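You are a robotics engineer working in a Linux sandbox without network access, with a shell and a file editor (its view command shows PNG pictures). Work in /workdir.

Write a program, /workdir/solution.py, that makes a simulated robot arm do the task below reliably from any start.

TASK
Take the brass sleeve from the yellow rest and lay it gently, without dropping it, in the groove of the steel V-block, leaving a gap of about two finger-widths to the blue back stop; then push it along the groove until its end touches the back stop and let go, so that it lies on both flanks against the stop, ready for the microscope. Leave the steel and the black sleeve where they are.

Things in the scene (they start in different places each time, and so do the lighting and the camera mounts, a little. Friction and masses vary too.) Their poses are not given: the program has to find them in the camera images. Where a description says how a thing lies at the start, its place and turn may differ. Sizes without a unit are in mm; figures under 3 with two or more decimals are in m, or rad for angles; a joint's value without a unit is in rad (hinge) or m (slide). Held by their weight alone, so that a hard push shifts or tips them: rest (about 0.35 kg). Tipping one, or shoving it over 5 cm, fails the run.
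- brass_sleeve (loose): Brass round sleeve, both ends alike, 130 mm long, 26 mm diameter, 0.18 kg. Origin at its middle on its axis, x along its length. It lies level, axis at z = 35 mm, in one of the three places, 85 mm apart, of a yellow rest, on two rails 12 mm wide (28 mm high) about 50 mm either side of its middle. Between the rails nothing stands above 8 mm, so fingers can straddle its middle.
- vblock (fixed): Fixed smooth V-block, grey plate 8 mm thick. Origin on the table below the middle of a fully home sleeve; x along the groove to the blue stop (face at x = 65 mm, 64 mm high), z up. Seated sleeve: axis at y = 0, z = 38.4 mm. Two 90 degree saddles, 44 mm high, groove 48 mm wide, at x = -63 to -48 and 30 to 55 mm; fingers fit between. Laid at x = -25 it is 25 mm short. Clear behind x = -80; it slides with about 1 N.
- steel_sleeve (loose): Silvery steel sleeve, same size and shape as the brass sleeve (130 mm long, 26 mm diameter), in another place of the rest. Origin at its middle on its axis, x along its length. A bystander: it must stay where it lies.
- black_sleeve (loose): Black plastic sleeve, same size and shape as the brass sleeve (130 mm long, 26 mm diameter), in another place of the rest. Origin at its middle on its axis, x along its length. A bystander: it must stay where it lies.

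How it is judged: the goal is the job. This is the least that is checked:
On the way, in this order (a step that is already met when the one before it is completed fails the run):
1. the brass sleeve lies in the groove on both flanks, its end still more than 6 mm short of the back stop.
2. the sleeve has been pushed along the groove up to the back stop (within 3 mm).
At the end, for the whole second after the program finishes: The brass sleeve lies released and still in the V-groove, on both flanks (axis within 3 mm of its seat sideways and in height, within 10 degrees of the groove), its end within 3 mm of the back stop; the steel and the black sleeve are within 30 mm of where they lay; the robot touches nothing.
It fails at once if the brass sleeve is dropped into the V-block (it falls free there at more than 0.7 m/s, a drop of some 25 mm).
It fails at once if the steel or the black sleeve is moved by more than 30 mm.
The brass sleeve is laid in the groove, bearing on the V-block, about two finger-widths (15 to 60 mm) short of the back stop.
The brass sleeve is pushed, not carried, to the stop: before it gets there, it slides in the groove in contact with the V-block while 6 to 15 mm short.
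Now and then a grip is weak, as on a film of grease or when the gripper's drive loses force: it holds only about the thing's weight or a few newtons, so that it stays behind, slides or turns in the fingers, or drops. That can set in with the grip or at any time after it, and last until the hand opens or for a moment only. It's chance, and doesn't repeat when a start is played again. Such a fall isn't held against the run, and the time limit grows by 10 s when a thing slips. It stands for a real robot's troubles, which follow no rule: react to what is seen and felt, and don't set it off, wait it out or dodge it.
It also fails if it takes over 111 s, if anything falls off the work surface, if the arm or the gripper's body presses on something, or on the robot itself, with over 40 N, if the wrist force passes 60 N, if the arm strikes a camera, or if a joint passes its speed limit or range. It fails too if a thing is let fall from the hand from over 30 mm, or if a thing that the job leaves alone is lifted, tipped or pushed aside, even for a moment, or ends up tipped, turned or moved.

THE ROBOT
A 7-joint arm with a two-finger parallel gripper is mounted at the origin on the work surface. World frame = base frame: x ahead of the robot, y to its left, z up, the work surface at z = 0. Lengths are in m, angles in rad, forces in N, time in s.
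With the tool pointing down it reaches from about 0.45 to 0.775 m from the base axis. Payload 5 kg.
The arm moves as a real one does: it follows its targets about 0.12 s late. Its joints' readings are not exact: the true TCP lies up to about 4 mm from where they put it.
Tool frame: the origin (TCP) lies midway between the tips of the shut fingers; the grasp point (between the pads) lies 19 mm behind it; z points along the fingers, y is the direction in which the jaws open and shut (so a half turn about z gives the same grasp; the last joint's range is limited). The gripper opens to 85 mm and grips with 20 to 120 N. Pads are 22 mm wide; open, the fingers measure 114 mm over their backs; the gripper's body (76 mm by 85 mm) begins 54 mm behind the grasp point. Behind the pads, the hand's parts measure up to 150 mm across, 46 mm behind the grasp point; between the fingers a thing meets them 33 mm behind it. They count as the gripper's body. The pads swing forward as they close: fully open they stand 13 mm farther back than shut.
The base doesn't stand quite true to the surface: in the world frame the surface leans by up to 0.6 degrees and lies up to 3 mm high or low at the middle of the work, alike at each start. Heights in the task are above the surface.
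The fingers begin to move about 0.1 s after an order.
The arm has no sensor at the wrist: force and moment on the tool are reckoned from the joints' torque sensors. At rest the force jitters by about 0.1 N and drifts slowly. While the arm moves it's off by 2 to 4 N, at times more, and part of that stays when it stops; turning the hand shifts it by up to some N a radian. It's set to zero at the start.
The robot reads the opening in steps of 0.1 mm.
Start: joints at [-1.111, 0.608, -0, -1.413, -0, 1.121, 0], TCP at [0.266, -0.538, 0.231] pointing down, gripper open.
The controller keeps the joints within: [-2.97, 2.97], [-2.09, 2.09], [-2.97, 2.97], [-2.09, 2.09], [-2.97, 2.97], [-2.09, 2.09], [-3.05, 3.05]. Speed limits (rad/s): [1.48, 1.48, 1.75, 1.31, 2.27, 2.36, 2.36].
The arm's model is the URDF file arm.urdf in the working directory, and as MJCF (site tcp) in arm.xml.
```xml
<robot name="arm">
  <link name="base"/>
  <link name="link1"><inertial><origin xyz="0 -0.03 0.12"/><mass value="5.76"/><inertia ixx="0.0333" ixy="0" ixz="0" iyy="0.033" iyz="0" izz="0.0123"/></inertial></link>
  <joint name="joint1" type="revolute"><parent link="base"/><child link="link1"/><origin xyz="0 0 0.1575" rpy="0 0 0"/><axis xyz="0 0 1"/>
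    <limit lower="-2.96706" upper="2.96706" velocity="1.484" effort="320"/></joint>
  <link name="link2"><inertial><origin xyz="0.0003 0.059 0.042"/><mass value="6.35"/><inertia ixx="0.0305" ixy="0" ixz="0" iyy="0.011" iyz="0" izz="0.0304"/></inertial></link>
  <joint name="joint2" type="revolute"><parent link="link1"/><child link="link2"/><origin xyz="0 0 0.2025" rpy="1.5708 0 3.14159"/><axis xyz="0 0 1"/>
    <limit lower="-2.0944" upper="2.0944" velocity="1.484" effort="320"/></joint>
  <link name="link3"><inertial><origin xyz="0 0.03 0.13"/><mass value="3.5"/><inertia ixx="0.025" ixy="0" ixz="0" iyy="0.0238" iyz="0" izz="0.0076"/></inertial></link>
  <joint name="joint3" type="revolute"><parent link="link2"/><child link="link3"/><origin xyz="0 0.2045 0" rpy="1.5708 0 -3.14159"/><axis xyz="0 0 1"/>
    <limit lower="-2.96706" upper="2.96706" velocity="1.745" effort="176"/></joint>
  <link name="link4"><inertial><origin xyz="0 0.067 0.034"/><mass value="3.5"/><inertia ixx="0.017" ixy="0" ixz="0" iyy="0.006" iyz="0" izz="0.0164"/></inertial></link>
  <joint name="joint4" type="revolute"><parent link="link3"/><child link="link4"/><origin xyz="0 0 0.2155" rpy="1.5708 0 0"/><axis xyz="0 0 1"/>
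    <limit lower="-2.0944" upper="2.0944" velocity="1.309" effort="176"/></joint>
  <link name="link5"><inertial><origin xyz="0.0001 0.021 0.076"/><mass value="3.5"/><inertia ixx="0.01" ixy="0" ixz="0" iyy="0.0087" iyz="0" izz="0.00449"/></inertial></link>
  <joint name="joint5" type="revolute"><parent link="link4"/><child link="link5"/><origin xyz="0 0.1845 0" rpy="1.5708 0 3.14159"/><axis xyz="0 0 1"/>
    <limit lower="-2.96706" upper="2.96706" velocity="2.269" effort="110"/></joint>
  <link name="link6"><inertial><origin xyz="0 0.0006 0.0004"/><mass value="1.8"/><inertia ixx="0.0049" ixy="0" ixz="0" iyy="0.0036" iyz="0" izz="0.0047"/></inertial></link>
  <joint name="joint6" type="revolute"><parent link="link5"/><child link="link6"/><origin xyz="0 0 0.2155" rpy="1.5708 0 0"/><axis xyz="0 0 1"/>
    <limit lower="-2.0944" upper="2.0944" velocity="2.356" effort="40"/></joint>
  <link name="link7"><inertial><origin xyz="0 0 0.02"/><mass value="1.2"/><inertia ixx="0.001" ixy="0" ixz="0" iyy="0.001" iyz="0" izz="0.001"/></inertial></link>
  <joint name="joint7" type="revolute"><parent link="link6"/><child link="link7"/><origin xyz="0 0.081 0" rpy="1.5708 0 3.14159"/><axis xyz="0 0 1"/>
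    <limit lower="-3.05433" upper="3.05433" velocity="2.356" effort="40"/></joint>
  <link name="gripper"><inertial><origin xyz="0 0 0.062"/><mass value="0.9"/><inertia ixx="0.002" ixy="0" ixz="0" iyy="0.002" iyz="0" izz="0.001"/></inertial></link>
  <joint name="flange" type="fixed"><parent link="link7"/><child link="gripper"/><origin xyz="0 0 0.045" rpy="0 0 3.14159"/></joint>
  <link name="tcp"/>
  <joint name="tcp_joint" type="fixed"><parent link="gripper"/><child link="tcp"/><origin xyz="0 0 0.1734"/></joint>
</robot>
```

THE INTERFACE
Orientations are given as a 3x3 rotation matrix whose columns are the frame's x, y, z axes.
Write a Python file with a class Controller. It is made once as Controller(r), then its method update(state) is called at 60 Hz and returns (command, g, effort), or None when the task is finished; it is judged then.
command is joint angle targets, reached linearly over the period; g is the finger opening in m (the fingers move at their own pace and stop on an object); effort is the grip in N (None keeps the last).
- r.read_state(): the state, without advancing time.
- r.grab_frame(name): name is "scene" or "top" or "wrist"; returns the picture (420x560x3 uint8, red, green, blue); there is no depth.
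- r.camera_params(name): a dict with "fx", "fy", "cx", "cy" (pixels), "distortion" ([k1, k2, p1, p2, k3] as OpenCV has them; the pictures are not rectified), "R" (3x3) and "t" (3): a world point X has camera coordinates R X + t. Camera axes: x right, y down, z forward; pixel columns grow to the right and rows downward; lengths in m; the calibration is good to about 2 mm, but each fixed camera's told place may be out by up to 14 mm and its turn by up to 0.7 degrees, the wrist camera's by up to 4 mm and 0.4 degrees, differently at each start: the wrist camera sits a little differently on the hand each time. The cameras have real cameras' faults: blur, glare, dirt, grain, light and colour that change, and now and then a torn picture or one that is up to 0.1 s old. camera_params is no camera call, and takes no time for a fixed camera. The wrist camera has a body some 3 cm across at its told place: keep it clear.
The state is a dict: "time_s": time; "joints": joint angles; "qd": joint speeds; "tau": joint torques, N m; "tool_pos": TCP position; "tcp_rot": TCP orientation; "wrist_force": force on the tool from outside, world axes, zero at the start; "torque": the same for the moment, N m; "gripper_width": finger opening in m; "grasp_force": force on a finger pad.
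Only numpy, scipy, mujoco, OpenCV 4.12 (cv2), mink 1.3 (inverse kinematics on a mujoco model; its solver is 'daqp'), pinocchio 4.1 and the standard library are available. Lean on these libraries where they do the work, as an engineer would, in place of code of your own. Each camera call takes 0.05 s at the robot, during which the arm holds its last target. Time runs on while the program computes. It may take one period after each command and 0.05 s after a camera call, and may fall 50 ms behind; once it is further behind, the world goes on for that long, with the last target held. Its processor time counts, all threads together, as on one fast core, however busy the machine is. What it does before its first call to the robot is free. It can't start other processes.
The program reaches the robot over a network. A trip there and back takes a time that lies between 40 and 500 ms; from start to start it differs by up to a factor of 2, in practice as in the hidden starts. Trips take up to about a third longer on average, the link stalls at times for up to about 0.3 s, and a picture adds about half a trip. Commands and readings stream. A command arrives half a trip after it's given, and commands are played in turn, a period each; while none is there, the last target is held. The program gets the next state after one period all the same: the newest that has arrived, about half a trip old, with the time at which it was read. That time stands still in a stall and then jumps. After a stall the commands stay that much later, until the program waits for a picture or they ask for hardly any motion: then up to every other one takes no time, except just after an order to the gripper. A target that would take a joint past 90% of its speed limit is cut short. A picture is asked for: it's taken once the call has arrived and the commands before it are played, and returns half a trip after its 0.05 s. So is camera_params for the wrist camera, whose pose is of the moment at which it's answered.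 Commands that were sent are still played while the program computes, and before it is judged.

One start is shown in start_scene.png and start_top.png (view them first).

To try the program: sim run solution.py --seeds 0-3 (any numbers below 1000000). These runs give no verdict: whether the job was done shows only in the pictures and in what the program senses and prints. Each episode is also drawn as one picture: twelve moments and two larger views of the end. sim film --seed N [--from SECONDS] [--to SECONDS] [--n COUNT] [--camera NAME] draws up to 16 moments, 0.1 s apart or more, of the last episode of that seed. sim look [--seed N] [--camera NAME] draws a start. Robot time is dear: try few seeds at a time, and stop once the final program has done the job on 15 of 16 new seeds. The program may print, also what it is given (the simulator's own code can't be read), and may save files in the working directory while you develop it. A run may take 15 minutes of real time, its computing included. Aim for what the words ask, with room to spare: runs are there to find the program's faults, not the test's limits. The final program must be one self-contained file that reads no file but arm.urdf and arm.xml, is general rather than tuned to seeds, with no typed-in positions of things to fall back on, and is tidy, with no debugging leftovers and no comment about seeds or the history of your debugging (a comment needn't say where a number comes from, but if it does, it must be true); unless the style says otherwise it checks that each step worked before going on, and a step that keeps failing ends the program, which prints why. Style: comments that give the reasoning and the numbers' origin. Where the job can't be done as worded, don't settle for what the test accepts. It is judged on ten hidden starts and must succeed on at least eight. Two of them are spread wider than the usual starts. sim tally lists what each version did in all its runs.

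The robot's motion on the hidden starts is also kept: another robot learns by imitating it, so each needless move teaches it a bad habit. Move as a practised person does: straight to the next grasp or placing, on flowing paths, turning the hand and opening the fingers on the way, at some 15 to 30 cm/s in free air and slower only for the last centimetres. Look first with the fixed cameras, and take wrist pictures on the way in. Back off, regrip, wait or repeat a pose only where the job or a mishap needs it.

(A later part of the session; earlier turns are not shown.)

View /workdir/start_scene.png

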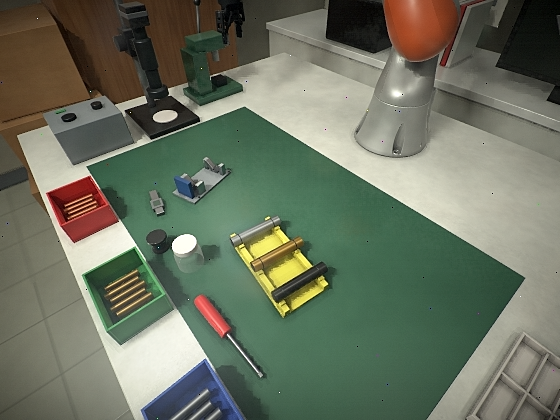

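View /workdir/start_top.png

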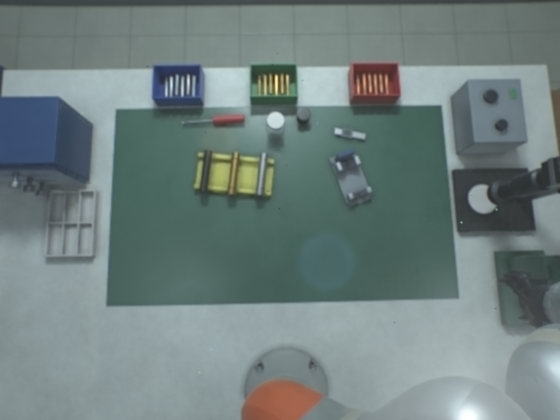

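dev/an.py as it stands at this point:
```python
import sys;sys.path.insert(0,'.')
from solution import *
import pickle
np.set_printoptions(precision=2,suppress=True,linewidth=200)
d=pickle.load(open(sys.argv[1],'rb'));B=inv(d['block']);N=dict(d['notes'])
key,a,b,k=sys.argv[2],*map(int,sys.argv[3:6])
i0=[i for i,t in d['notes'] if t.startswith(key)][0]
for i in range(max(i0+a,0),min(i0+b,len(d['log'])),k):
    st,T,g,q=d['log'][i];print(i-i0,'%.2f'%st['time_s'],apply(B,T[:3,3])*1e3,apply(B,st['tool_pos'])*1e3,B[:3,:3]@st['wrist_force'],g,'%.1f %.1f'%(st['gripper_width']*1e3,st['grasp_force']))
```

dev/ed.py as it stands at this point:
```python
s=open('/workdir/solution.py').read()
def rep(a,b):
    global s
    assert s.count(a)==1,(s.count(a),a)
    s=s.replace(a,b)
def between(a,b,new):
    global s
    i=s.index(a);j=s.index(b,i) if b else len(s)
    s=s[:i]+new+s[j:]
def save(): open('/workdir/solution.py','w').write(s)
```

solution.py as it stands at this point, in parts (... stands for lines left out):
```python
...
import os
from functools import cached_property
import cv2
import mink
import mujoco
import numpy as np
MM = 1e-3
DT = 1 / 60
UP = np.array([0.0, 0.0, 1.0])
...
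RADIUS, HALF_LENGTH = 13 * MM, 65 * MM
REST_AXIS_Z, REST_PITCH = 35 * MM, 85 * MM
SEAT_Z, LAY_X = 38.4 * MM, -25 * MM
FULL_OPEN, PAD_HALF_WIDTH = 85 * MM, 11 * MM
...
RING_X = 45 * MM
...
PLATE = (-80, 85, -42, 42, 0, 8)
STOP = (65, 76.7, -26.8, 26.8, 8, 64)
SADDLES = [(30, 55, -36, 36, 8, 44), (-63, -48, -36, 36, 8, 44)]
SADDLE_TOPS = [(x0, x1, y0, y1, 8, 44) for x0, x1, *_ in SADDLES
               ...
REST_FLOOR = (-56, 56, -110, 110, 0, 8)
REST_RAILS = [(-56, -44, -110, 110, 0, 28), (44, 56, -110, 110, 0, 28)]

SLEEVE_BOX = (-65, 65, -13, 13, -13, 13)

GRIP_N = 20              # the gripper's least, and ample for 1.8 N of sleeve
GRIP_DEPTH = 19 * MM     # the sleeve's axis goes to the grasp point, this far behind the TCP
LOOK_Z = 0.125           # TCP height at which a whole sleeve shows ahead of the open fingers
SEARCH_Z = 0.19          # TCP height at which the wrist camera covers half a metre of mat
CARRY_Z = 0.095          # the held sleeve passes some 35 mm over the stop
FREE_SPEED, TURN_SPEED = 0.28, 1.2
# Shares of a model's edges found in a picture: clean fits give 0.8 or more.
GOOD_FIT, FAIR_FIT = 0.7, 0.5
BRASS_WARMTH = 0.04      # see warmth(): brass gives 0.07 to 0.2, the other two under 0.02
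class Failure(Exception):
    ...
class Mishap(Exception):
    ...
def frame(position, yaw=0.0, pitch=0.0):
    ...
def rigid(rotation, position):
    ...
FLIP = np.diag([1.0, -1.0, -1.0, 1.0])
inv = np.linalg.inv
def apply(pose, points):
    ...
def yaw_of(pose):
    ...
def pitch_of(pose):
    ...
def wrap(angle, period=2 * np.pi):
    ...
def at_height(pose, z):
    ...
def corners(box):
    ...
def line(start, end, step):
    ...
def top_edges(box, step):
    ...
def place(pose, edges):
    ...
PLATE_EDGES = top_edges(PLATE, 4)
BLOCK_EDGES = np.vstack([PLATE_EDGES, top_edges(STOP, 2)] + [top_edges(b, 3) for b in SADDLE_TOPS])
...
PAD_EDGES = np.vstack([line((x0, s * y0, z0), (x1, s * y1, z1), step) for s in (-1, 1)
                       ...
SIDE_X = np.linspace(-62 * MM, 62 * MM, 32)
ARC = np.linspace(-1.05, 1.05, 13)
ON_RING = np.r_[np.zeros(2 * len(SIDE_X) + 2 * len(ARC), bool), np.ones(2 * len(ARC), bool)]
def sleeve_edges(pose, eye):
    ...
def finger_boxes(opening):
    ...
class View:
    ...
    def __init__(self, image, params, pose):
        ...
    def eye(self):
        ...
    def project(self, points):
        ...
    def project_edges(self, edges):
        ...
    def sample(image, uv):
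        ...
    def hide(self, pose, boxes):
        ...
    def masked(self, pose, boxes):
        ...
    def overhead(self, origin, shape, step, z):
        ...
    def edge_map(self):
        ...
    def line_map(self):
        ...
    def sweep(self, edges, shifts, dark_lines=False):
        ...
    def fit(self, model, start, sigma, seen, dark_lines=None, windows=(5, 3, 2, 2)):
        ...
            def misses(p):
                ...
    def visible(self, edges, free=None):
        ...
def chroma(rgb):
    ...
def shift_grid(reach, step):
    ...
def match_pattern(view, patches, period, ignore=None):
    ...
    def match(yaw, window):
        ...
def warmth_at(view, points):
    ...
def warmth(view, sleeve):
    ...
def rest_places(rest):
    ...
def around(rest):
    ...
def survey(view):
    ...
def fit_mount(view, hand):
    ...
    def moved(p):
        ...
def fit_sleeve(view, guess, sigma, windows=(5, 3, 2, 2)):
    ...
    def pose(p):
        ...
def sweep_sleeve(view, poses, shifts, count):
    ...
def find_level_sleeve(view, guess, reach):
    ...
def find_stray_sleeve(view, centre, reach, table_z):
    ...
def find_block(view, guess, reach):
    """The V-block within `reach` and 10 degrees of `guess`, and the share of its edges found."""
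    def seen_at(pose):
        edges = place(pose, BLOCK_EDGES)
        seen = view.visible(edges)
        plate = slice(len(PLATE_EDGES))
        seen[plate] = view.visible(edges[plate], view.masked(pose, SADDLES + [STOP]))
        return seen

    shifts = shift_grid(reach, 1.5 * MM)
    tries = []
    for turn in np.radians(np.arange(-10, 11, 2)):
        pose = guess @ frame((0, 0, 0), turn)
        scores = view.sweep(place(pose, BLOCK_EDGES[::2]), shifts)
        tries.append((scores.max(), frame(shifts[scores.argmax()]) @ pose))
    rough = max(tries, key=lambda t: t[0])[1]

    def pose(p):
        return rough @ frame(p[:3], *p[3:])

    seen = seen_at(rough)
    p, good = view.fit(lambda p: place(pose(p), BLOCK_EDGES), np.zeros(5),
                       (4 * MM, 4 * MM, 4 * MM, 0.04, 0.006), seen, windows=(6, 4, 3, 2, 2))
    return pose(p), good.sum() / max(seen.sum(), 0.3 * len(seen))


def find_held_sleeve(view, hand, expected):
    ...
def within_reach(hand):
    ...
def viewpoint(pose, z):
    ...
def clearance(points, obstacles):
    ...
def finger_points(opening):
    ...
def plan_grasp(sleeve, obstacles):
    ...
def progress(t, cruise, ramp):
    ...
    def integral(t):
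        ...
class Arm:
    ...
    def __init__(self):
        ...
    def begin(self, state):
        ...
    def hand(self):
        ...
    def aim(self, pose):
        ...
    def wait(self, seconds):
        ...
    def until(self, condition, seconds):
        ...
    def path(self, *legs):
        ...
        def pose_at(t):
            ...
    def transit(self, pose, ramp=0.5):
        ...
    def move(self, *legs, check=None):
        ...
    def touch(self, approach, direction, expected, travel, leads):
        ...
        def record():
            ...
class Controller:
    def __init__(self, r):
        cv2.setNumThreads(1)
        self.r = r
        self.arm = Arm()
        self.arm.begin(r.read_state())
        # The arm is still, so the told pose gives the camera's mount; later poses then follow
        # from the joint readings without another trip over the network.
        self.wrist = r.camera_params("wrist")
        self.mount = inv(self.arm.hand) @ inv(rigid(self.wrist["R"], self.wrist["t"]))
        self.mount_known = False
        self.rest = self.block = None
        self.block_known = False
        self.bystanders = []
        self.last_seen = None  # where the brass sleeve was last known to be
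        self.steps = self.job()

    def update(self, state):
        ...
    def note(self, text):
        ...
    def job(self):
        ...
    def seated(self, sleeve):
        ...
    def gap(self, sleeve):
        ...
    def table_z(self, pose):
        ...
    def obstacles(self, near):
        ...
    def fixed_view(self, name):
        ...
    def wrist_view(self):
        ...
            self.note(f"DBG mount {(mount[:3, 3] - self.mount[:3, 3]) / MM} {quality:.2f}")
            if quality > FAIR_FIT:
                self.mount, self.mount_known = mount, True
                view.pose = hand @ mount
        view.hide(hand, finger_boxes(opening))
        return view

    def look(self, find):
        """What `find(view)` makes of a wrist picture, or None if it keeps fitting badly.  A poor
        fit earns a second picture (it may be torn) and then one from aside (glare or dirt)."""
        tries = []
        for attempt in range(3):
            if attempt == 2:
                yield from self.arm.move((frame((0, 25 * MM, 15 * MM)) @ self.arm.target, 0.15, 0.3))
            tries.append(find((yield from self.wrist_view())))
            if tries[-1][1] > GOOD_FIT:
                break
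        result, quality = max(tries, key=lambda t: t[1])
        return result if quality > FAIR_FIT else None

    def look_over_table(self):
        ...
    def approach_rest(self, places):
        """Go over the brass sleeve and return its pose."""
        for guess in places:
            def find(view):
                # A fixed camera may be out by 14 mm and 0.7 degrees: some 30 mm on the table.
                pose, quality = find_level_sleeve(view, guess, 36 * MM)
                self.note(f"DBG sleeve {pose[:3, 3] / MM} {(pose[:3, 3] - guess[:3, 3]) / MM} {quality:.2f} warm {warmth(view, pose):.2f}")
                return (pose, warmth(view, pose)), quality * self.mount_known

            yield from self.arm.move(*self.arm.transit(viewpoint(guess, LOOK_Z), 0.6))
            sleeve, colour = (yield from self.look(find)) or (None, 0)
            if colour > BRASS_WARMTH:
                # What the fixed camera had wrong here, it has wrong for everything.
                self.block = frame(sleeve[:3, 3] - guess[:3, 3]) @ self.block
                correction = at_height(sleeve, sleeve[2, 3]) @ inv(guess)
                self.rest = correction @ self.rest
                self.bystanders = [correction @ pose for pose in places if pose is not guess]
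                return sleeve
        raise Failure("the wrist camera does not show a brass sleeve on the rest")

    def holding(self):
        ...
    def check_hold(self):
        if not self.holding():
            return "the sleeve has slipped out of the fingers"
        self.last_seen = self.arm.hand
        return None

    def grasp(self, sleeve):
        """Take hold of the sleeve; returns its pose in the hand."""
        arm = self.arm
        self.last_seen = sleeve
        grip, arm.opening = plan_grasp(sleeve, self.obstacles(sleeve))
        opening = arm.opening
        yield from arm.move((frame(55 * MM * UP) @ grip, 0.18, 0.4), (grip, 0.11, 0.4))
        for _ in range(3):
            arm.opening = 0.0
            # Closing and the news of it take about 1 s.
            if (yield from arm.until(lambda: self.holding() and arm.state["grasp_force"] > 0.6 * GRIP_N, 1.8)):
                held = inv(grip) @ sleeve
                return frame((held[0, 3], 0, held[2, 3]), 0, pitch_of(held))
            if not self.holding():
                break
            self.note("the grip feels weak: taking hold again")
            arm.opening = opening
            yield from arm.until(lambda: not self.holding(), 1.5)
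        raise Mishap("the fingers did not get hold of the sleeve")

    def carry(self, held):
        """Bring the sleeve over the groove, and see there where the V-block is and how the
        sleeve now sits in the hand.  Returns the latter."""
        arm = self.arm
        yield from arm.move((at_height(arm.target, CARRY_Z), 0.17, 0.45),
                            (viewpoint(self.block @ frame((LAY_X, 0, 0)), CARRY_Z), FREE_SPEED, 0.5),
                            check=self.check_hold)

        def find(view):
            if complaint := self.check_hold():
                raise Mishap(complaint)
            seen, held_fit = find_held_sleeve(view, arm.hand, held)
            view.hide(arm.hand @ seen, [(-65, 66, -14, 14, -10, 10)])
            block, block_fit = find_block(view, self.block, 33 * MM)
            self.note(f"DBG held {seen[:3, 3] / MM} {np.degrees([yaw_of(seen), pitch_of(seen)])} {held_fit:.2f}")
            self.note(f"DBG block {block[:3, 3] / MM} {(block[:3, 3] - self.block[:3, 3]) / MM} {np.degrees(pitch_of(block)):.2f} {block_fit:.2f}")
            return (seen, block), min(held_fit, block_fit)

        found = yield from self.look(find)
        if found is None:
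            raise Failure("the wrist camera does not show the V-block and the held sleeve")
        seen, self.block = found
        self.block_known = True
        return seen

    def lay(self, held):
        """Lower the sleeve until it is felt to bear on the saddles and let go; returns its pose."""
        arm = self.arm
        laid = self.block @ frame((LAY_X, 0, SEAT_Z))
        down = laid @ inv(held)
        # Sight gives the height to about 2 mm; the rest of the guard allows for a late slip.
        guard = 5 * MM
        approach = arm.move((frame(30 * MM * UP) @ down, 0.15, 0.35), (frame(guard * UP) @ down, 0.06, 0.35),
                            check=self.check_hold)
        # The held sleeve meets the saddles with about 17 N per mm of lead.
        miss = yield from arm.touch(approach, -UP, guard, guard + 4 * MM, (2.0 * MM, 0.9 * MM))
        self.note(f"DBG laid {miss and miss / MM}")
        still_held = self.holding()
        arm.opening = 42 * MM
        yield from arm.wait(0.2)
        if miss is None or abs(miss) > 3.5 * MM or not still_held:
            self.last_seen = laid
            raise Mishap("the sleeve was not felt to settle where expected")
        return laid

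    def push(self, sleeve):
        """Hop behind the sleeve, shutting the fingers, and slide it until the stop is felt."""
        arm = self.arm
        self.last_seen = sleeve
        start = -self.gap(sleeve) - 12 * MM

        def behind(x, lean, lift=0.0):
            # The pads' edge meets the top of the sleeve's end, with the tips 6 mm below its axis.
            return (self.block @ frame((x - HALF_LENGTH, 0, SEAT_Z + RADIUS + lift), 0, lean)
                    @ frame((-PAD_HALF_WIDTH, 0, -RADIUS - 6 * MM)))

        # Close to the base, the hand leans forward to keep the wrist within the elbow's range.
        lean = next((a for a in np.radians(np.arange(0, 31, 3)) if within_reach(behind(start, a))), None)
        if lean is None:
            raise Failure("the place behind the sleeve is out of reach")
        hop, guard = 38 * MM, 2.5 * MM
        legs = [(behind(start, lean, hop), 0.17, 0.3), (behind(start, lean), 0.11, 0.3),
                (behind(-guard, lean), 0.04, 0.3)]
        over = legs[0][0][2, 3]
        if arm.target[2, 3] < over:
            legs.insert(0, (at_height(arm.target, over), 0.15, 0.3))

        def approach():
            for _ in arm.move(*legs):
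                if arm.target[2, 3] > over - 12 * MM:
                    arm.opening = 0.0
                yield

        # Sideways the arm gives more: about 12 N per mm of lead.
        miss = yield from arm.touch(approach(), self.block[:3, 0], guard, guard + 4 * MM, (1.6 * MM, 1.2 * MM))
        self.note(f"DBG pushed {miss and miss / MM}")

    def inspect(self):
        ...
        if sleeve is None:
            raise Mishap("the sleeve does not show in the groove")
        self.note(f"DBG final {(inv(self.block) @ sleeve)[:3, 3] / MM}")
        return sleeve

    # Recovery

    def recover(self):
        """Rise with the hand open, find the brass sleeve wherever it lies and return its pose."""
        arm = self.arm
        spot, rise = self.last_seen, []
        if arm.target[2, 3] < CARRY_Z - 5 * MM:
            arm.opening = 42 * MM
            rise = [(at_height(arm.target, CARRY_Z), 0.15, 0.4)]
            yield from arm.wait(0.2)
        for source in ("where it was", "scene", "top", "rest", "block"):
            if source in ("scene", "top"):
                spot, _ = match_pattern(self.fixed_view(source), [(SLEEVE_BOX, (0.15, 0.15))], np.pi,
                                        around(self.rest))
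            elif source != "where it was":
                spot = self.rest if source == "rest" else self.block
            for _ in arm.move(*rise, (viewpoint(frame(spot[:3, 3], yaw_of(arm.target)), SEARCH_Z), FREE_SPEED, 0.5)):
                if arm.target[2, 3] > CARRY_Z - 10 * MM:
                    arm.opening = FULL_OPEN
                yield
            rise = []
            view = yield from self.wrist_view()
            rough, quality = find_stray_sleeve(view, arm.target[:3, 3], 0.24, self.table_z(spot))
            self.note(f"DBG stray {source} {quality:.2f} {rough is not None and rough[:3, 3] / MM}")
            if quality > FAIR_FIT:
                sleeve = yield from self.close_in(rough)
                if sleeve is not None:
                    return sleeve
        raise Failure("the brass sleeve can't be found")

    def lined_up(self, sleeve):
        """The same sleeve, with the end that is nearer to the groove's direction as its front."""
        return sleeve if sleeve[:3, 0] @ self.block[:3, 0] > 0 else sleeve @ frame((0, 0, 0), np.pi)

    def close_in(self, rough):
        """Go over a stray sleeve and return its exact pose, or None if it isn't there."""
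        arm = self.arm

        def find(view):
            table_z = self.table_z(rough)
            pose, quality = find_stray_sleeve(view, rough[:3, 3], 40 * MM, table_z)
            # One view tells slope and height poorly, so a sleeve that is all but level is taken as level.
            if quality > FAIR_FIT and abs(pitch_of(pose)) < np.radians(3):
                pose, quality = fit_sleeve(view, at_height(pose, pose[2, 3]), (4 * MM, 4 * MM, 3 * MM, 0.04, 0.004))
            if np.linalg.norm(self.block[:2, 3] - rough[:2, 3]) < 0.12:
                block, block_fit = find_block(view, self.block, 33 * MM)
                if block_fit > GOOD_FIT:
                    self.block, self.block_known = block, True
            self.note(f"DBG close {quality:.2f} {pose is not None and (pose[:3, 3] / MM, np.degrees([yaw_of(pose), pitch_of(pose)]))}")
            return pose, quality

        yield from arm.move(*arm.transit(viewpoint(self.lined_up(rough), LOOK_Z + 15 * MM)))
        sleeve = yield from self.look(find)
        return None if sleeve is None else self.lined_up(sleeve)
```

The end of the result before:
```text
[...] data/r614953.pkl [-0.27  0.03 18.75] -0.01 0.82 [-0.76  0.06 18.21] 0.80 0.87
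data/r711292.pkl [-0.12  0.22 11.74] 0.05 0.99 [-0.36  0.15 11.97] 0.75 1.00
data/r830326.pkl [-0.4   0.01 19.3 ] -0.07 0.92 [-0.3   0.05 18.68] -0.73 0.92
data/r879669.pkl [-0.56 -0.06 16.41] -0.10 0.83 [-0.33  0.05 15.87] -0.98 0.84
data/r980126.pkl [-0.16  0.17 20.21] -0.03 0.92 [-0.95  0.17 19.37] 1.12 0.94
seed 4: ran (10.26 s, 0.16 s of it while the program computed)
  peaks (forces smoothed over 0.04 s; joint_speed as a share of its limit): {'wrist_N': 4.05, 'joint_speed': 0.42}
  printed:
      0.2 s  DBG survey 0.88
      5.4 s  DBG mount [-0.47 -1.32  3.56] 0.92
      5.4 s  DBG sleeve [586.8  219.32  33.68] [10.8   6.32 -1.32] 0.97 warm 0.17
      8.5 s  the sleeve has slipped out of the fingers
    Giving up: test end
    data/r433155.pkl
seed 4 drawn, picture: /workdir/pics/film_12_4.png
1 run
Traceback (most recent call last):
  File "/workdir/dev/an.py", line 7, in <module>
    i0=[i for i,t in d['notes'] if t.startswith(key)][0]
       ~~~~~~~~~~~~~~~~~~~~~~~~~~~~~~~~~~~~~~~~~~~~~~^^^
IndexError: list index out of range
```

```bash
cd /workdir; python dev/an.py data/r433155.pkl "the sleeve" -90 0 4; sim film --seed 4 --from 7.6 --to 10.2 --n 12 --camera wrist
```

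View /workdir/pics/film_12_4.png

```text
-90 7.03 [-144.43  308.24   16.  ] [-144.51  308.17   20.13] [ 2.56  0.7  -0.27] 0.0 50.0 0.0
-86 7.11 [-144.43  308.24   16.  ] [-144.52  308.18   17.44] [3.6  0.85 0.11] 0.0 50.0 0.0
-82 7.17 [-144.43  308.24   16.  ] [-144.51  308.19   16.45] [4.17 0.91 0.26] 0.0 50.0 0.0
-78 7.24 [-144.43  308.24   16.  ] [-144.48  308.22   16.13] [4.21 1.05 0.47] 0.0 41.7 0.0
-74 7.31 [-144.43  308.24   16.  ] [-144.46  308.23   16.03] [4.55 1.16 0.56] 0.0 31.8 0.0
-70 7.36 [-144.43  308.24   16.  ] [-144.43  308.19   16.03] [2.77 4.45 5.31] 0.0 25.2 19.7
-66 7.42 [-144.43  308.24   16.44] [-144.44  308.37   16.12] [3.16 1.73 4.12] 0.0 25.1 19.4
-62 7.45 [-144.43  308.24   18.36] [-144.44  308.36   16.12] [3.12 1.76 4.08] 0.0 25.1 19.4
-58 7.53 [-144.43  308.24   22.48] [-144.43  308.36   16.13] [4.24 2.16 1.64] 0.0 25.1 19.6
-54 7.64 [-144.43  308.24   29.08] [-144.41  308.35   16.05] [4.16 2.34 0.45] 0.0 25.5 9.8
-50 7.71 [-144.43  308.24   38.  ] [-144.42  308.33   16.03] [4.26 2.27 0.49] 0.0 25.5 8.4
-46 7.75 [-144.43  308.24   48.61] [-144.41  308.34   16.03] [4.27 2.31 0.3 ] 0.0 25.5 8.4
-42 7.82 [-144.43  308.24   59.92] [-144.42  308.34   16.03] [4.39 2.32 0.44] 0.0 25.5 8.3
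-38 7.91 [-144.26  307.79   70.89] [-144.44  308.29   16.11] [ 4.08  2.16 -0.8 ] 0.0 25.5 8.3
-34 7.96 [-143.4   305.56   80.47] [-144.49  308.26   16.52] [ 3.53  2.54 -1.36] 0.0 25.5 8.2
-30 8.03 [-141.44  300.52   87.89] [-144.56  308.22   18.49] [ 3.43  2.72 -2.36] 0.0 25.5 8.0
-26 8.09 [-138.19  292.12   92.84] [-144.59  308.19   21.73] [ 2.69  1.23 -2.72] 0.0 25.5 7.6
-22 8.18 [-133.62  280.32   95.45] [-144.6   308.19   29.39] [ 3.46  1.52 -2.27] 0.0 25.5 6.7
-18 8.24 [-127.9   265.57   96.28] [-144.54  308.21   38.01] [ 3.4   1.6  -0.24] 0.0 25.1 3.1
-14 8.31 [-121.75  249.7    96.32] [-144.43  308.25   48.25] [ 2.91  0.75 -0.18] 0.0 15.4 0.0
-10 8.38 [-117.04  237.53   96.32] [-144.31  308.11   60.49] [ 2.9   0.98 -0.26] 0.0 3.4 0.0
-6 8.43 [-114.11  229.99   96.32] [-144.14  307.75   67.17] [ 2.    1.96 -0.01] 0.0 0.1 0.0
-2 8.49 [-112.99  227.09   96.32] [-143.38  305.87   76.93] [2.44 2.93 0.33] 0.0 0.0 0.0
picture: /workdir/pics/part_0_4.png
```

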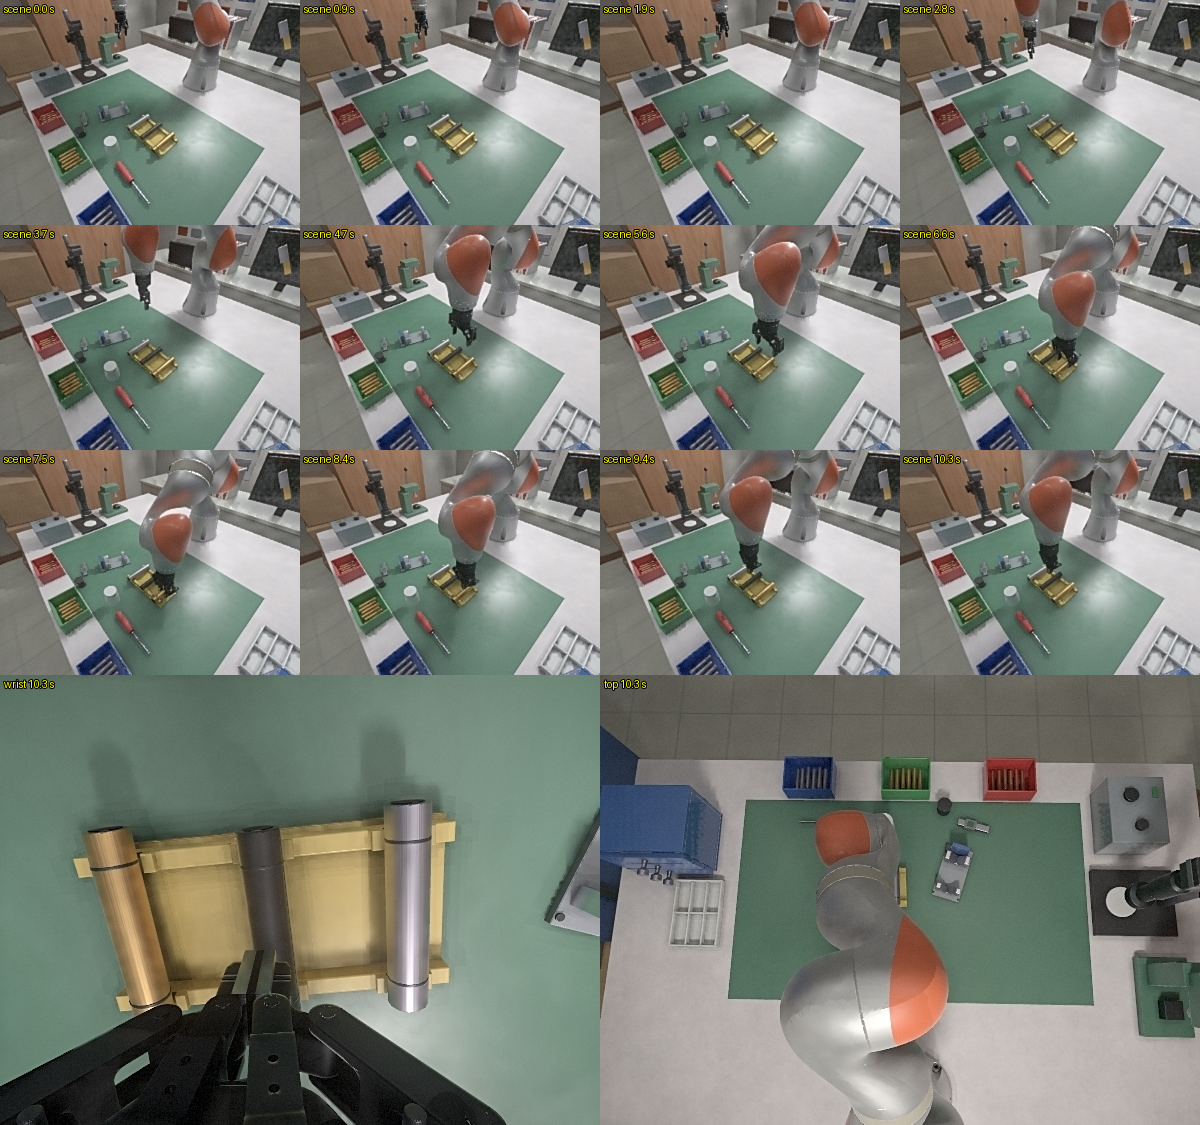

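```bash
cd /workdir; sim run dev/run.py --seeds 4;  python dev/an.py data/r433155.pkl "DBG laid" -70 50 3
```

```text
seed 4: ran (13.79 s, 0.1 s of it while the program computed)
  peaks (forces smoothed over 0.04 s; joint_speed as a share of its limit): {'wrist_N': 17.99, 'joint_speed': 0.42}
  printed:
      0.2 s  DBG survey 0.88
      5.4 s  DBG mount [-0.47 -1.32  3.56] 0.92
      5.4 s  DBG sleeve [586.8  219.32  33.68] [10.8   6.32 -1.32] 0.97 warm 0.17
     10.3 s  DBG held [-0.47  0.02 18.86] [ 0.01 -0.04] 0.94
     10.3 s  DBG block [ 633.91 -123.05   -1.4 ] [-0.89 -5.36 -0.07] 0.06 0.91
     11.9 s  DBG laid -6.829329557371508
     12.1 s  the sleeve was not felt to settle where expected
    Giving up: test end
    data/r433155.pkl
seed 4 drawn, picture: /workdir/pics/film_13_4.png
1 run
-70 10.71 [-24.97   1.91  60.45] [-25.8    5.74  96.3 ] [ 2.    1.24 -1.95] 0.0 25.1 19.8
-67 10.76 [-24.83   1.22  53.61] [-25.8    5.74  96.3 ] [ 2.    1.25 -1.91] 0.0 25.1 19.8
-64 10.82 [-24.72   0.68  47.56] [-25.77   5.75  96.25] [ 2.07  1.25 -1.68] 0.0 25.1 19.8
-61 10.87 [-24.64   0.3   42.44] [-25.79   5.72  96.11] [ 1.74  1.33 -1.63] 0.025558 25.1 19.8
-58 10.93 [-24.59   0.08  38.23] [-25.74   5.67  95.66] [ 1.74  1.85 -1.17] 0.025558 25.1 19.8
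-55 10.97 [-24.58  -0.    34.76] [-25.65   5.55  94.41] [ 2.47  1.94 -0.31] 0.025558 25.1 19.8
-52 11.03 [-24.57  -0.02  31.7 ] [-25.56   5.29  91.91] [2.56 0.25 0.33] 0.025558 25.1 19.8
-49 11.07 [-24.57  -0.02  28.7 ] [-25.45   4.96  88.78] [ 2.44  0.6  -0.47] 0.025558 25.1 19.8
-46 11.12 [-24.56  -0.02  25.73] [-25.32   4.42  83.72] [ 1.41  0.51 -0.  ] 0.025558 25.1 19.8
-43 11.17 [-24.56  -0.02  23.  ] [-25.24   3.75  77.45] [ 2.28  1.66 -0.44] 0.025558 25.1 19.8
-40 11.22 [-24.56  -0.02  20.76] [-25.12   3.01  70.61] [ 1.19 -0.29 -0.88] 0.025558 25.1 19.8
-37 11.26 [-24.56  -0.02  19.12] [-25.02   2.4   64.73] [ 1.96  1.24 -1.92] 0.025558 25.1 19.8
-34 11.32 [-24.56  -0.02  18.11] [-24.91   1.45  55.66] [ 2.82  0.22 -2.41] 0.025558 25.1 19.8
-31 11.38 [-24.56  -0.02  17.64] [-24.82   0.89  49.63] [ 1.48  1.5  -1.47] 0.025558 25.1 19.8
-28 11.43 [-24.56  -0.02  17.54] [-24.78   0.48  44.31] [ 2.61  0.59 -1.6 ] 0.025558 25.1 19.8
-25 11.47 [-24.56  -0.02  17.45] [-24.76   0.24  40.5 ] [ 3.24  0.04 -1.42] 0.025558 25.1 19.8
-22 11.52 [-24.56  -0.02  17.31] [-24.73   0.09  36.61] [ 2.39  0.34 -1.88] 0.025558 25.1 19.8
-19 11.58 [-24.56  -0.02  17.17] [-24.68   0.02  32.14] [ 2.28  0.2  -1.82] 0.025558 25.6 7.3
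-16 11.62 [-24.56  -0.02  17.03] [-24.69  -0.01  29.68] [ 2.95  0.91 -2.25] 0.025558 25.6 6.8
-13 11.68 [-24.56  -0.02  16.9 ] [-24.66  -0.01  27.08] [ 3.26  1.07 -1.79] 0.025558 25.6 6.8
-10 11.71 [-24.56  -0.02  16.77] [-24.64  -0.02  25.38] [ 3.67  0.69 -1.29] 0.025558 25.6 6.8
-7 11.76 [-24.56  -0.02  16.64] [-24.65  -0.02  22.95] [ 2.91  0.96 -2.18] 0.025558 25.6 6.8
-4 11.83 [-24.56  -0.02  16.51] [-24.68  -0.02  20.07] [ 2.77  0.62 -1.92] 0.025558 25.6 6.8
-1 11.86 [-24.56  -0.02  16.38] [-24.69  -0.04  19.37] [ 1.63 -1.64  7.61] 0.025558 25.6 7.4
2 11.91 [-24.56  -0.02  19.37] [-24.61  -0.26  18.59] [ 0.39 -4.65  9.46] 0.042 25.6 7.5
5 11.94 [-24.56  -0.02  19.37] [-24.58  -0.36  18.26] [-0.75 -4.   13.19] 0.042 25.6 7.6
8 11.97 [-24.56  -0.02  19.37] [-24.55  -0.38  18.11] [-2.08 -4.   15.87] 0.042 25.6 7.8
11 12.03 [-24.56  -0.02  19.37] [-24.49  -0.39  17.94] [-1.52 -3.82 15.12] 0.042 25.6 7.7
```

```bash
cd /workdir; python dev/an.py data/r830326.pkl "DBG pushed" -450 40 12 | cut -c1-110
PYTHONPATH=dev python - <<'E'
from ed import *
between("    def lay(self, held):","    def push(self",'''    def lay(self, held):
        """Lower the sleeve until it is felt to bear on the saddles and let go; returns its pose."""
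        arm = self.arm
        laid = self.block @ frame((LAY_X, 0, SEAT_Z))
        down = laid @ inv(held)
        self.likely = laid
        width, force = arm.state["gripper_width"], arm.state["grasp_force"]
        guard = 3 * MM  # sight gives the height to about 1.5 mm

        def dropped():
            return "the sleeve has slipped out of the fingers" if arm.state["grasp_force"] < 1 else None

        def approach():
            # The fingers are told to close only a little further than they are: should the sleeve
            # fall now, they stay apart and don't come down shut on top of it.
            arm.opening = width - 0.4 * MM
            for _ in arm.move((frame(30 * MM * UP) @ down, 0.15, 0.35), (frame(guard * UP) @ down, 0.06, 0.35),
                              check=dropped):
                # The grip is eased to 7 N for the last 2 cm (the pads spring by 27 N/mm).  That
                # still holds nine times the weight, but a sleeve that has sunk in the fingers since
                # the picture slides back at under 20 N, where the full grip passed on over 50 N.
                if arm.target[2, 3] < down[2, 3] + 20 * MM:
                    arm.opening = width + (force - 7) / 27 * MM
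                yield

        miss = yield from arm.touch(approach(), -UP, guard, guard + 4 * MM, (2.6 * MM, 1.6 * MM))
        self.note(f"DBG laid {miss and miss / MM}")
        settled = miss is not None and abs(miss) < 3.5 * MM and not dropped()
        arm.opening = RELEASE_OPEN
        yield from arm.wait(0.2)
        if not settled:
            raise Mishap("the sleeve was not felt to settle where expected")
        return laid

''')
rep("LOOK_Z = 0.125 ","RELEASE_OPEN = 42 * MM   # enough to let go, and too little to brush anything alongside\nLOOK_Z = 0.125 ")
rep("        self.last_seen = None  # where the brass sleeve was last known to be\n",
"        self.likely = None  # where the brass sleeve would be if the hand lost it now\n")
rep('''        self.last_seen = self.arm.hand
        return None
''','''        hand = self.arm.hand
        if hand[2, 3] > self.likely[2, 3] + 25 * MM:  # lower down, it would drop back into its place
            self.likely = at_height(hand, self.table_z(hand) + RADIUS)
        return None
''')
s_=open('solution.py').read()
rep("        self.last_seen = sleeve\n        grip,","        self.likely = sleeve\n        grip,")
rep("        self.last_seen = sleeve\n        start","        self.likely = sleeve\n        start")
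rep("hop, guard = 38 * MM, 2.5 * MM","hop, guard = 38 * MM, 2 * MM")
rep("(1.6 * MM, 1.2 * MM)","(1.8 * MM, 1.4 * MM)")
between("    def recover(self):","    def lined_up",'''    def recover(self):
        """Find the brass sleeve wherever it now lies and return its pose."""
        arm = self.arm
        if self.holding():
            arm.opening = RELEASE_OPEN
            yield from arm.wait(0.2)
        if self.likely[2, 3] > self.table_z(self.likely) + 2 * RADIUS:
            # It was lost on a fixture, and has most likely stayed there.
            sleeve = yield from self.close_in(self.likely, tries=1)
            if sleeve is not None:
                return sleeve
        for spot in self.places_to_search():
            yield from self.hover(frame(spot[:3, 3], yaw_of(arm.target)), SEARCH_Z)
            view = yield from self.wrist_view()
            rough, quality = find_stray_sleeve(view, arm.target[:3, 3], 0.24, self.table_z(spot))
            self.note(f"DBG stray {spot[:3, 3] / MM} {quality:.2f} {rough is not None and rough[:3, 3] / MM}")
            if quality > FAIR_FIT:
                sleeve = yield from self.close_in(rough)
                if sleeve is not None:
                    return sleeve
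        raise Failure("the brass sleeve can't be found")

    def places_to_search(self):
        """Where it fell, then whatever looks like it to the fixed cameras, then the fixtures."""
        yield self.likely
        for name in ("scene", "top"):
            spot, quality = match_pattern(self.fixed_view(name), [(SLEEVE_BOX, (0.15, 0.15))], np.pi,
                                          around(self.rest))
            self.note(f"DBG fixed {name} {spot[:3, 3] / MM} {quality:.2f}")
            if quality > FAIR_FIT:
                yield spot
        yield self.rest
        yield self.block

    def hover(self, pose, z):
        """Go over `pose` for a look, rising clear first and opening the fingers once up."""
        arm = self.arm
        legs = [(viewpoint(pose, z), FREE_SPEED, 0.5)]
        if arm.target[2, 3] < CARRY_Z - 15 * MM:
            legs.insert(0, (at_height(arm.target, CARRY_Z), 0.15, 0.4))
        for _ in arm.move(*legs):
            if arm.target[2, 3] > CARRY_Z - 15 * MM:
                arm.opening = FULL_OPEN
            yield

''')
rep("def close_in(self, rough):","def close_in(self, rough, tries=3):")
rep('''        arm = self.arm

        def find(view):
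            table_z''','''        def find(view):
            table_z''')
rep('''        yield from arm.move(*arm.transit(viewpoint(self.lined_up(rough), LOOK_Z + 15 * MM)))
        sleeve = yield from self.look(find)''','''        yield from self.hover(self.lined_up(rough), LOOK_Z + 10 * MM)
        sleeve = yield from self.look(find, tries)''')
rep("def look(self, find):","def look(self, find, tries=3):")
rep('''        tries = []
        for attempt in range(3):''','''        results = []
        for attempt in range(tries):''')
rep('''            tries.append(find((yield from self.wrist_view())))
            if tries[-1][1]''','''            results.append(find((yield from self.wrist_view())))
            if results[-1][1]''')
rep("max(tries, key=lambda t: t[1])\n        return result","max(results, key=lambda r: r[1])\n        return result")
save()
E
cat > dev/inj2.py <<'E'
_W=Controller
class Controller(_W):
    # opens the fingers briefly at a point of the first carry
    def carry(s,held):
        if not hasattr(s,'_n'):
            s._n=0; s._a=s.arm.target[:2,3].copy(); s._u=FR[int(abs(s._pics[0]['p']['t'][0])*1e9)%len(FR)]; print('drop at',s._u)
        return (yield from _W.carry(s,held))
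    def inject(s,out):
        if getattr(s,'_n',99)<14 and s.arm.target[2,3]>.06 and np.linalg.norm(s.arm.target[:2,3]-s._a)>=s._u*np.linalg.norm(s.block[:2,3]-s._a):
            s._n+=1; return out[0],.028,out[2]
        return out
E
(cat solution.py dev/wrap.py; echo "FR=[.0,.2,.45,.6,.8]"; cat dev/inj2.py) > dev/run.py; sim run dev/run.py --seeds 8-13
```

```text
-450 15.95 [-24.72  -0.04  17.76] [-24.81  -0.03  18.46] [-2.48 -1.57  0.85] 0.0 25.1 19.9
-438 16.16 [-24.73  -0.04  18.42] [-24.78  -0.08  18.26] [-3.67 -2.44  5.87] 0.042 25.1 20.2
-426 16.34 [-24.75  -0.04  21.5 ] [-24.76  -0.12  18.12] [-4.65 -2.49 10.62] 0.042 25.1 20.6
-414 16.57 [-24.97  -0.04  45.92] [-24.77  -0.1   18.27] [-0.68 -1.51  0.33] 0.042 27.5 0.0
-402 16.77 [-33.06  -0.04  68.89] [-24.73  -0.04  18.43] [-0.45 -1.67  0.61] 0.0 41.9 0.0
-390 16.94 [-64.56  -0.02  70.83] [-24.91  -0.    23.44] [-0.32 -1.22 -1.14] 0.0 41.9 0.0
-378 17.12 [-98.1   -0.01  70.23] [-25.    -0.05  45.39] [ 0.06 -2.66  0.57] 0.0 41.9 0.0
-366 17.37 [-112.92   -0.     57.69] [-38.76  -0.07  69.17] [ 1.22 -1.68  1.24] 0.0 18.8 0.0
-354 17.53 [-112.39    0.     37.42] [-65.14  -0.08  70.72] [ 0.54 -1.77  0.14] 0.0 0.0 0.0
-342 17.74 [-106.22    0.     32.4 ] [-98.81  -0.08  69.47] [-0.94 -2.61  0.07] 0.0 0.0 0.0
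-330 17.97 [-98.22   0.    32.4 ] [-112.29   -0.05   53.41] [-0.31 -1.45 -0.08] 0.0 0.0 0.0
-318 18.17 [-90.22   0.    32.4 ] [-111.45    0.02   36.13] [-1.51 -1.73 -0.19] 0.0 0.0 0.0
-306 18.36 [-82.29   0.    32.4 ] [-105.07   -0.     32.55] [-0.92 -0.69  0.04] 0.0 0.0 0.0
-294 18.54 [-78.53   0.    32.4 ] [-98.     0.    32.37] [-3.78 -2.21  2.11] 0.0 0.0 1.7
-282 18.77 [-78.16  -0.    32.4 ] [-89.19  -0.02  32.35] [-5.39 -3.24  4.38] 0.0 0.0 2.9
-270 18.96 [-77.73   0.    32.4 ] [-82.15  -0.06  32.35] [-8.36 -2.74  7.98] 0.0 0.0 4.0
-258 19.15 [-77.32   0.    32.4 ] [-79.35  -0.08  32.35] [-10.55  -3.25   8.65] 0.0 0.0 4.6
-246 19.35 [-77.12   0.    32.4 ] [-78.82  -0.09  32.35] [-10.33  -2.77   8.97] 0.0 0.0 4.7
-234 19.56 [-77.04   0.    32.4 ] [-78.41  -0.09  32.35] [-9.82 -3.5   9.54] 0.0 0.0 4.8
-222 19.76 [-76.7   0.   32.4] [-78.02  -0.1   32.35] [-9.56 -3.13 10.15] 0.0 0.0 4.9
-210 19.97 [-76.61   0.    32.4 ] [-77.9   -0.09  32.35] [-10.14  -3.26  10.48] 0.0 0.0 5.1
-198 20.16 [-76.47   0.    32.4 ] [-77.72  -0.09  32.35] [-9.82 -2.91 10.12] 0.0 0.0 4.9
-186 20.35 [-76.21   0.    32.4 ] [-77.45  -0.08  32.35] [-10.14  -3.24  10.16] 0.0 0.0 5.0
-174 20.56 [-76.17  -0.    32.4 ] [-77.4   -0.09  32.35] [-10.53  -3.35  10.64] 0.0 0.0 5.2
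-162 20.77 [-75.92   0.    32.4 ] [-77.11  -0.09  32.35] [-10.3   -3.6   10.56] 0.0 0.0 5.0
-150 20.95 [-75.85   0.    32.4 ] [-77.05  -0.11  32.35] [-11.63  -3.79  11.51] 0.0 0.0 5.6
-138 21.15 [-75.81  -0.    32.4 ] [-76.99  -0.1   32.34] [-10.71  -3.86  11.27] 0.0 0.0 5.3
-126 21.36 [-75.49  -0.    32.4 ] [-76.69  -0.09  32.35] [-10.2   -3.83  11.2 ] 0.0 0.0 5.2
-114 21.52 [-75.47  -0.    32.4 ] [-76.68  -0.11  32.34] [-10.42  -3.76  11.46] 0.0 0.0 5.4
-102 21.76 [-75.32   0.    32.4 ] [-76.49  -0.11  32.35] [-10.28  -3.45  10.81] 0.0 0.0 5.2
-90 21.97 [-75.11  -0.    32.4 ] [-76.32  -0.09  32.35] [-10.7   -3.5   11.15] 0.0 0.0 5.5
-78 22.11 [-75.11  -0.    32.4 ] [-76.33  -0.1   32.35] [-10.85  -3.38  11.13] 0.0 0.0 5.5
-66 22.37 [-74.86   0.    32.4 ] [-76.    -0.11  32.35] [-10.2   -3.17  11.07] 0.0 0.0 5.3
-54 22.54 [-74.75   0.    32.4 ] [-75.96  -0.11  32.35] [-10.64  -3.21  11.35] 0.0 0.0 5.5
-42 22.76 [-74.73   0.    32.4 ] [-75.93  -0.11  32.35] [-11.25  -3.26  11.85] 0.0 0.0 5.8
-30 22.96 [-74.5   0.   32.4] [-75.7   -0.1   32.34] [-11.71  -3.48  11.74] 0.0 0.0 5.9
-18 23.15 [-74.49   0.    32.4 ] [-75.69  -0.11  32.34] [-11.98  -3.51  11.92] 0.0 0.0 6.1
-6 23.36 [-74.46   0.    32.4 ] [-75.66  -0.1   32.34] [-13.1   -3.5   12.89] 0.0 0.0 6.7
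6 23.55 [-77.05   0.    32.4 ] [-75.64  -0.11  32.32] [-14.56  -3.59  13.9 ] 0.0 0.0 7.3
18 23.77 [-81.72   0.    40.92] [-75.63  -0.12  32.32] [-14.53  -3.67  13.98] 0.0 0.0 7.4
30 23.93 [-81.32   0.    68.9 ] [-75.64  -0.13  32.32] [-12.96  -3.74  13.04] 0.0 0.0 6.6
seed 8: ran (35.21 s, 1.69 s of it while the program computed)
  peaks (forces smoothed over 0.04 s; joint_speed as a share of its limit): {'wrist_N': 20.44, 'joint_speed': 0.57}
  printed:
      0.3 s  DBG survey 0.87
      6.0 s  DBG mount [ 0.94 -2.26 -0.53] 0.86
      6.0 s  DBG sleeve [538.29 226.11  33.3 ] [-2.97  9.71 -1.7 ] 0.99 warm 0.13
    drop at 0.8
     11.5 s  the sleeve has slipped out of the fingers
     13.6 s  DBG stray [532.34  12.85  11.3 ] 0.98 [511.66 -50.08  12.73]
     16.9 s  DBG close 0.95 (array([512.43, -47.75,  15.53]), array([137.05,   4.57]))
     22.5 s  DBG held [ 7.03  0.08 13.07] [0.41 1.61] 0.86
     22.5 s  DBG block [ 553.7  -109.09   -1.  ] [-0.67 -0.3   0.99] 0.52 0.97
     26.2 s  DBG laid 1.6846377932315726
     31.2 s  DBG pushed 0.2808977061895552
     33.5 s  DBG final [ 0.16 -0.17 37.53]
     33.5 s  done: the sleeve is seated, -0.2 mm from the stop by sight
    data/r636759.pkl
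seed 9: ran (32.07 s, 0.92 s of it while the program computed)
  peaks (forces smoothed over 0.04 s; joint_speed as a share of its limit): {'wrist_N': 23.35, 'joint_speed': 0.44}
  printed:
      0.3 s  DBG survey 0.86
      5.9 s  DBG mount [-0.05  0.45 -0.68] 0.93
      5.9 s  DBG sleeve [569.66 228.84  32.41] [-23.22  -2.62  -2.59] 0.98 warm 0.13
    drop at 0.45
     10.9 s  the sleeve has slipped out of the fingers
     13.3 s  DBG stray [525.11 -70.72  10.41] 0.73 [ 541.9  -101.58   13.6 ]
     15.4 s  DBG close 0.81 (array([ 540.33, -102.34,    9.56]), array([6.75, 0.05]))
     20.7 s  DBG held [-1.06  0.3  10.38] [ 0.15 -0.09] 0.82
     20.7 s  DBG block [ 525.63 -287.01   -2.11] [ 8.85 -0.39  0.48] -0.09 0.89
     23.7 s  DBG laid 0.3369381286968736
     28.3 s  DBG pushed 0.10277456299706729
     30.4 s  DBG final [ 0.46 -0.1  38.36]
     30.4 s  done: the sleeve is seated, -0.5 mm from the stop by sight
    data/r265062.pkl
seed 10: ran (32.57 s, 1.02 s of it while the program computed)
  peaks (forces smoothed over 0.04 s; joint_speed as a share of its limit): {'wrist_N': 18.61, 'joint_speed': 0.43}
  printed:
      0.2 s  DBG survey 0.87
      5.9 s  DBG mount [ 2.24 -4.04  2.12] 0.87
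      5.9 s  DBG sleeve [492.06 253.65  33.35] [-3.94 -2.35 -1.65] 0.98 warm 0.15
    drop at 0.8
     11.9 s  the sleeve has slipped out of the fingers
     13.9 s  DBG stray [ 540.15 -176.29   11.35] 0.99 [576.53 -18.13  10.09]
     16.4 s  DBG close 0.96 (array([576.93, -20.36,  10.56]), array([171.3 ,  -0.06]))
     21.7 s  DBG held [-0.53  0.12  9.84] [ 0.05 -0.03] 0.94
     21.7 s  DBG block [ 580.41 -292.02   -2.77] [ 4.34  2.33 -1.11] 0.18 0.87
     24.1 s  DBG laid -0.903818549686919
     28.7 s  DBG pushed 0.16192805194215237
     30.9 s  DBG final [ 0.13 -0.05 39.55]
     30.9 s  done: the sleeve is seated, -0.1 mm from the stop by sight
    data/r068144.pkl
seed 11: ran (35.59 s, 1.48 s of it while the program computed)
  peaks (forces smoothed over 0.04 s; joint_speed as a share of its limit): {'wrist_N': 16.25, 'joint_speed': 0.42}
  printed:
      0.2 s  DBG survey 0.85
      5.0 s  DBG mount [3.32 0.44 1.63] 0.86
      5.0 s  DBG sleeve [472.43  59.62  33.16] [19.4   0.57 -1.84] 0.99 warm 0.16
    drop at 0.6
      8.2 s  the sleeve has slipped out of the fingers
     10.0 s  DBG close 0.97 (array([472.16,  59.15,  32.81]), array([-1.49,  0.05]))
     15.3 s  the sleeve has slipped out of the fingers
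     17.3 s  DBG stray [ 514.21 -129.94   11.16] 0.82 [554.05 -58.24   8.7 ]
     19.8 s  DBG close 0.88 (array([555.14, -59.2 ,  10.6 ]), array([-18.38,   0.05]))
     24.9 s  DBG held [-0.39  0.01  9.73] [0.03 0.05] 0.84
     24.9 s  DBG block [ 554.17 -252.72   -1.72] [-9.23  2.71  0.12] -0.20 0.96
     27.4 s  DBG laid -0.28108531068179404
     31.9 s  DBG pushed 0.28651552363301475
     34.0 s  DBG final [ 0.31  0.36 38.57]
     34.0 s  done: the sleeve is seated, -0.3 mm from the stop by sight
    data/r039288.pkl
seed 12: ran (41.13 s, 2.78 s of it while the program computed)
  peaks (forces smoothed over 0.04 s; joint_speed as a share of its limit): {'wrist_N': 23.58, 'joint_speed': 0.45}
  printed:
      0.2 s  DBG survey 0.86
      5.8 s  DBG mount [-1.63 -1.19 -1.9 ] 0.78
      5.8 s  DBG sleeve [579.66 243.29  33.56] [-0.34 -4.71 -1.44] 0.94 warm 0.17
    drop at 0.45
     10.9 s  the sleeve has slipped out of the fingers
     12.9 s  DBG stray [514.3   74.33  11.56] 0.98 [509.39  18.73  11.66]
     15.8 s  DBG close 0.95 (array([508.88,  18.96,  11.32]), array([160.02,  -0.01]))
     19.4 s  the sleeve has slipped out of the fingers
     21.4 s  DBG stray [508.88  18.96  11.32] 0.98 [509.66  19.47  13.27]
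     23.8 s  DBG close 0.94 (array([509.09,  19.69,  11.35]), array([-20.  ,  -0.01]))
     28.4 s  DBG held [-0.4   0.01  2.9 ] [0.12 0.13] 0.86
     28.4 s  DBG block [491.14 -41.36  -1.89] [-1.31  0.41 -0.06] 1.02 0.82
     30.9 s  DBG laid -0.7551579061798154
     37.4 s  DBG pushed 1.1382195273783053
     39.5 s  DBG final [ 0.41  0.53 38.46]
     39.5 s  done: the sleeve is seated, -0.4 mm from the stop by sight
    data/r324197.pkl
seed 13: ran (37.9 s, 1.37 s of it while the program computed)
  peaks (forces smoothed over 0.04 s; joint_speed as a share of its limit): {'wrist_N': 21.66, 'joint_speed': 0.53}
  printed:
      0.3 s  DBG survey 0.83
      5.7 s  DBG mount [ 0.05  0.85 -1.44] 0.91
      5.7 s  DBG sleeve [518.73 215.04  32.7 ] [-11.97  -9.    -2.3 ] 0.99 warm 0.17
    drop at 0.6
      9.2 s  the sleeve has slipped out of the fingers
     11.2 s  DBG close 0.96 (array([518.61, 214.79,  32.61]), array([170.03,  -0.02]))
     17.3 s  the sleeve has slipped out of the fingers
     19.5 s  DBG stray [ 594.2  -100.34   10.7 ] 0.92 [ 567.35 -151.9     9.07]
     22.0 s  DBG close 0.98 (array([ 567.15, -151.3 ,    9.65]), array([167.87,  -0.04]))
     27.2 s  DBG held [ 7.15  0.09 10.88] [0.17 0.09] 0.87
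     27.2 s  DBG block [ 641.9  -225.34   -2.1 ] [-1.06  0.37  0.24] 0.05 0.91
     29.9 s  DBG laid -0.48240587834106563
     34.1 s  DBG pushed -0.3942629343623976
     36.2 s  DBG final [ 0.2  -0.07 38.6 ]
     36.2 s  done: the sleeve is seated, -0.2 mm from the stop by sight
    data/r010033.pkl
seed 8 drawn, picture: /workdir/pics/film_19_8.png
seed 9 drawn, picture: /workdir/pics/film_19_9.png
seed 10 drawn, picture: /workdir/pics/film_19_10.png
seed 11 drawn, picture: /workdir/pics/film_19_11.png
seed 12 drawn, picture: /workdir/pics/film_19_12.png
seed 13 drawn, picture: /workdir/pics/film_19_13.png
6 run
```

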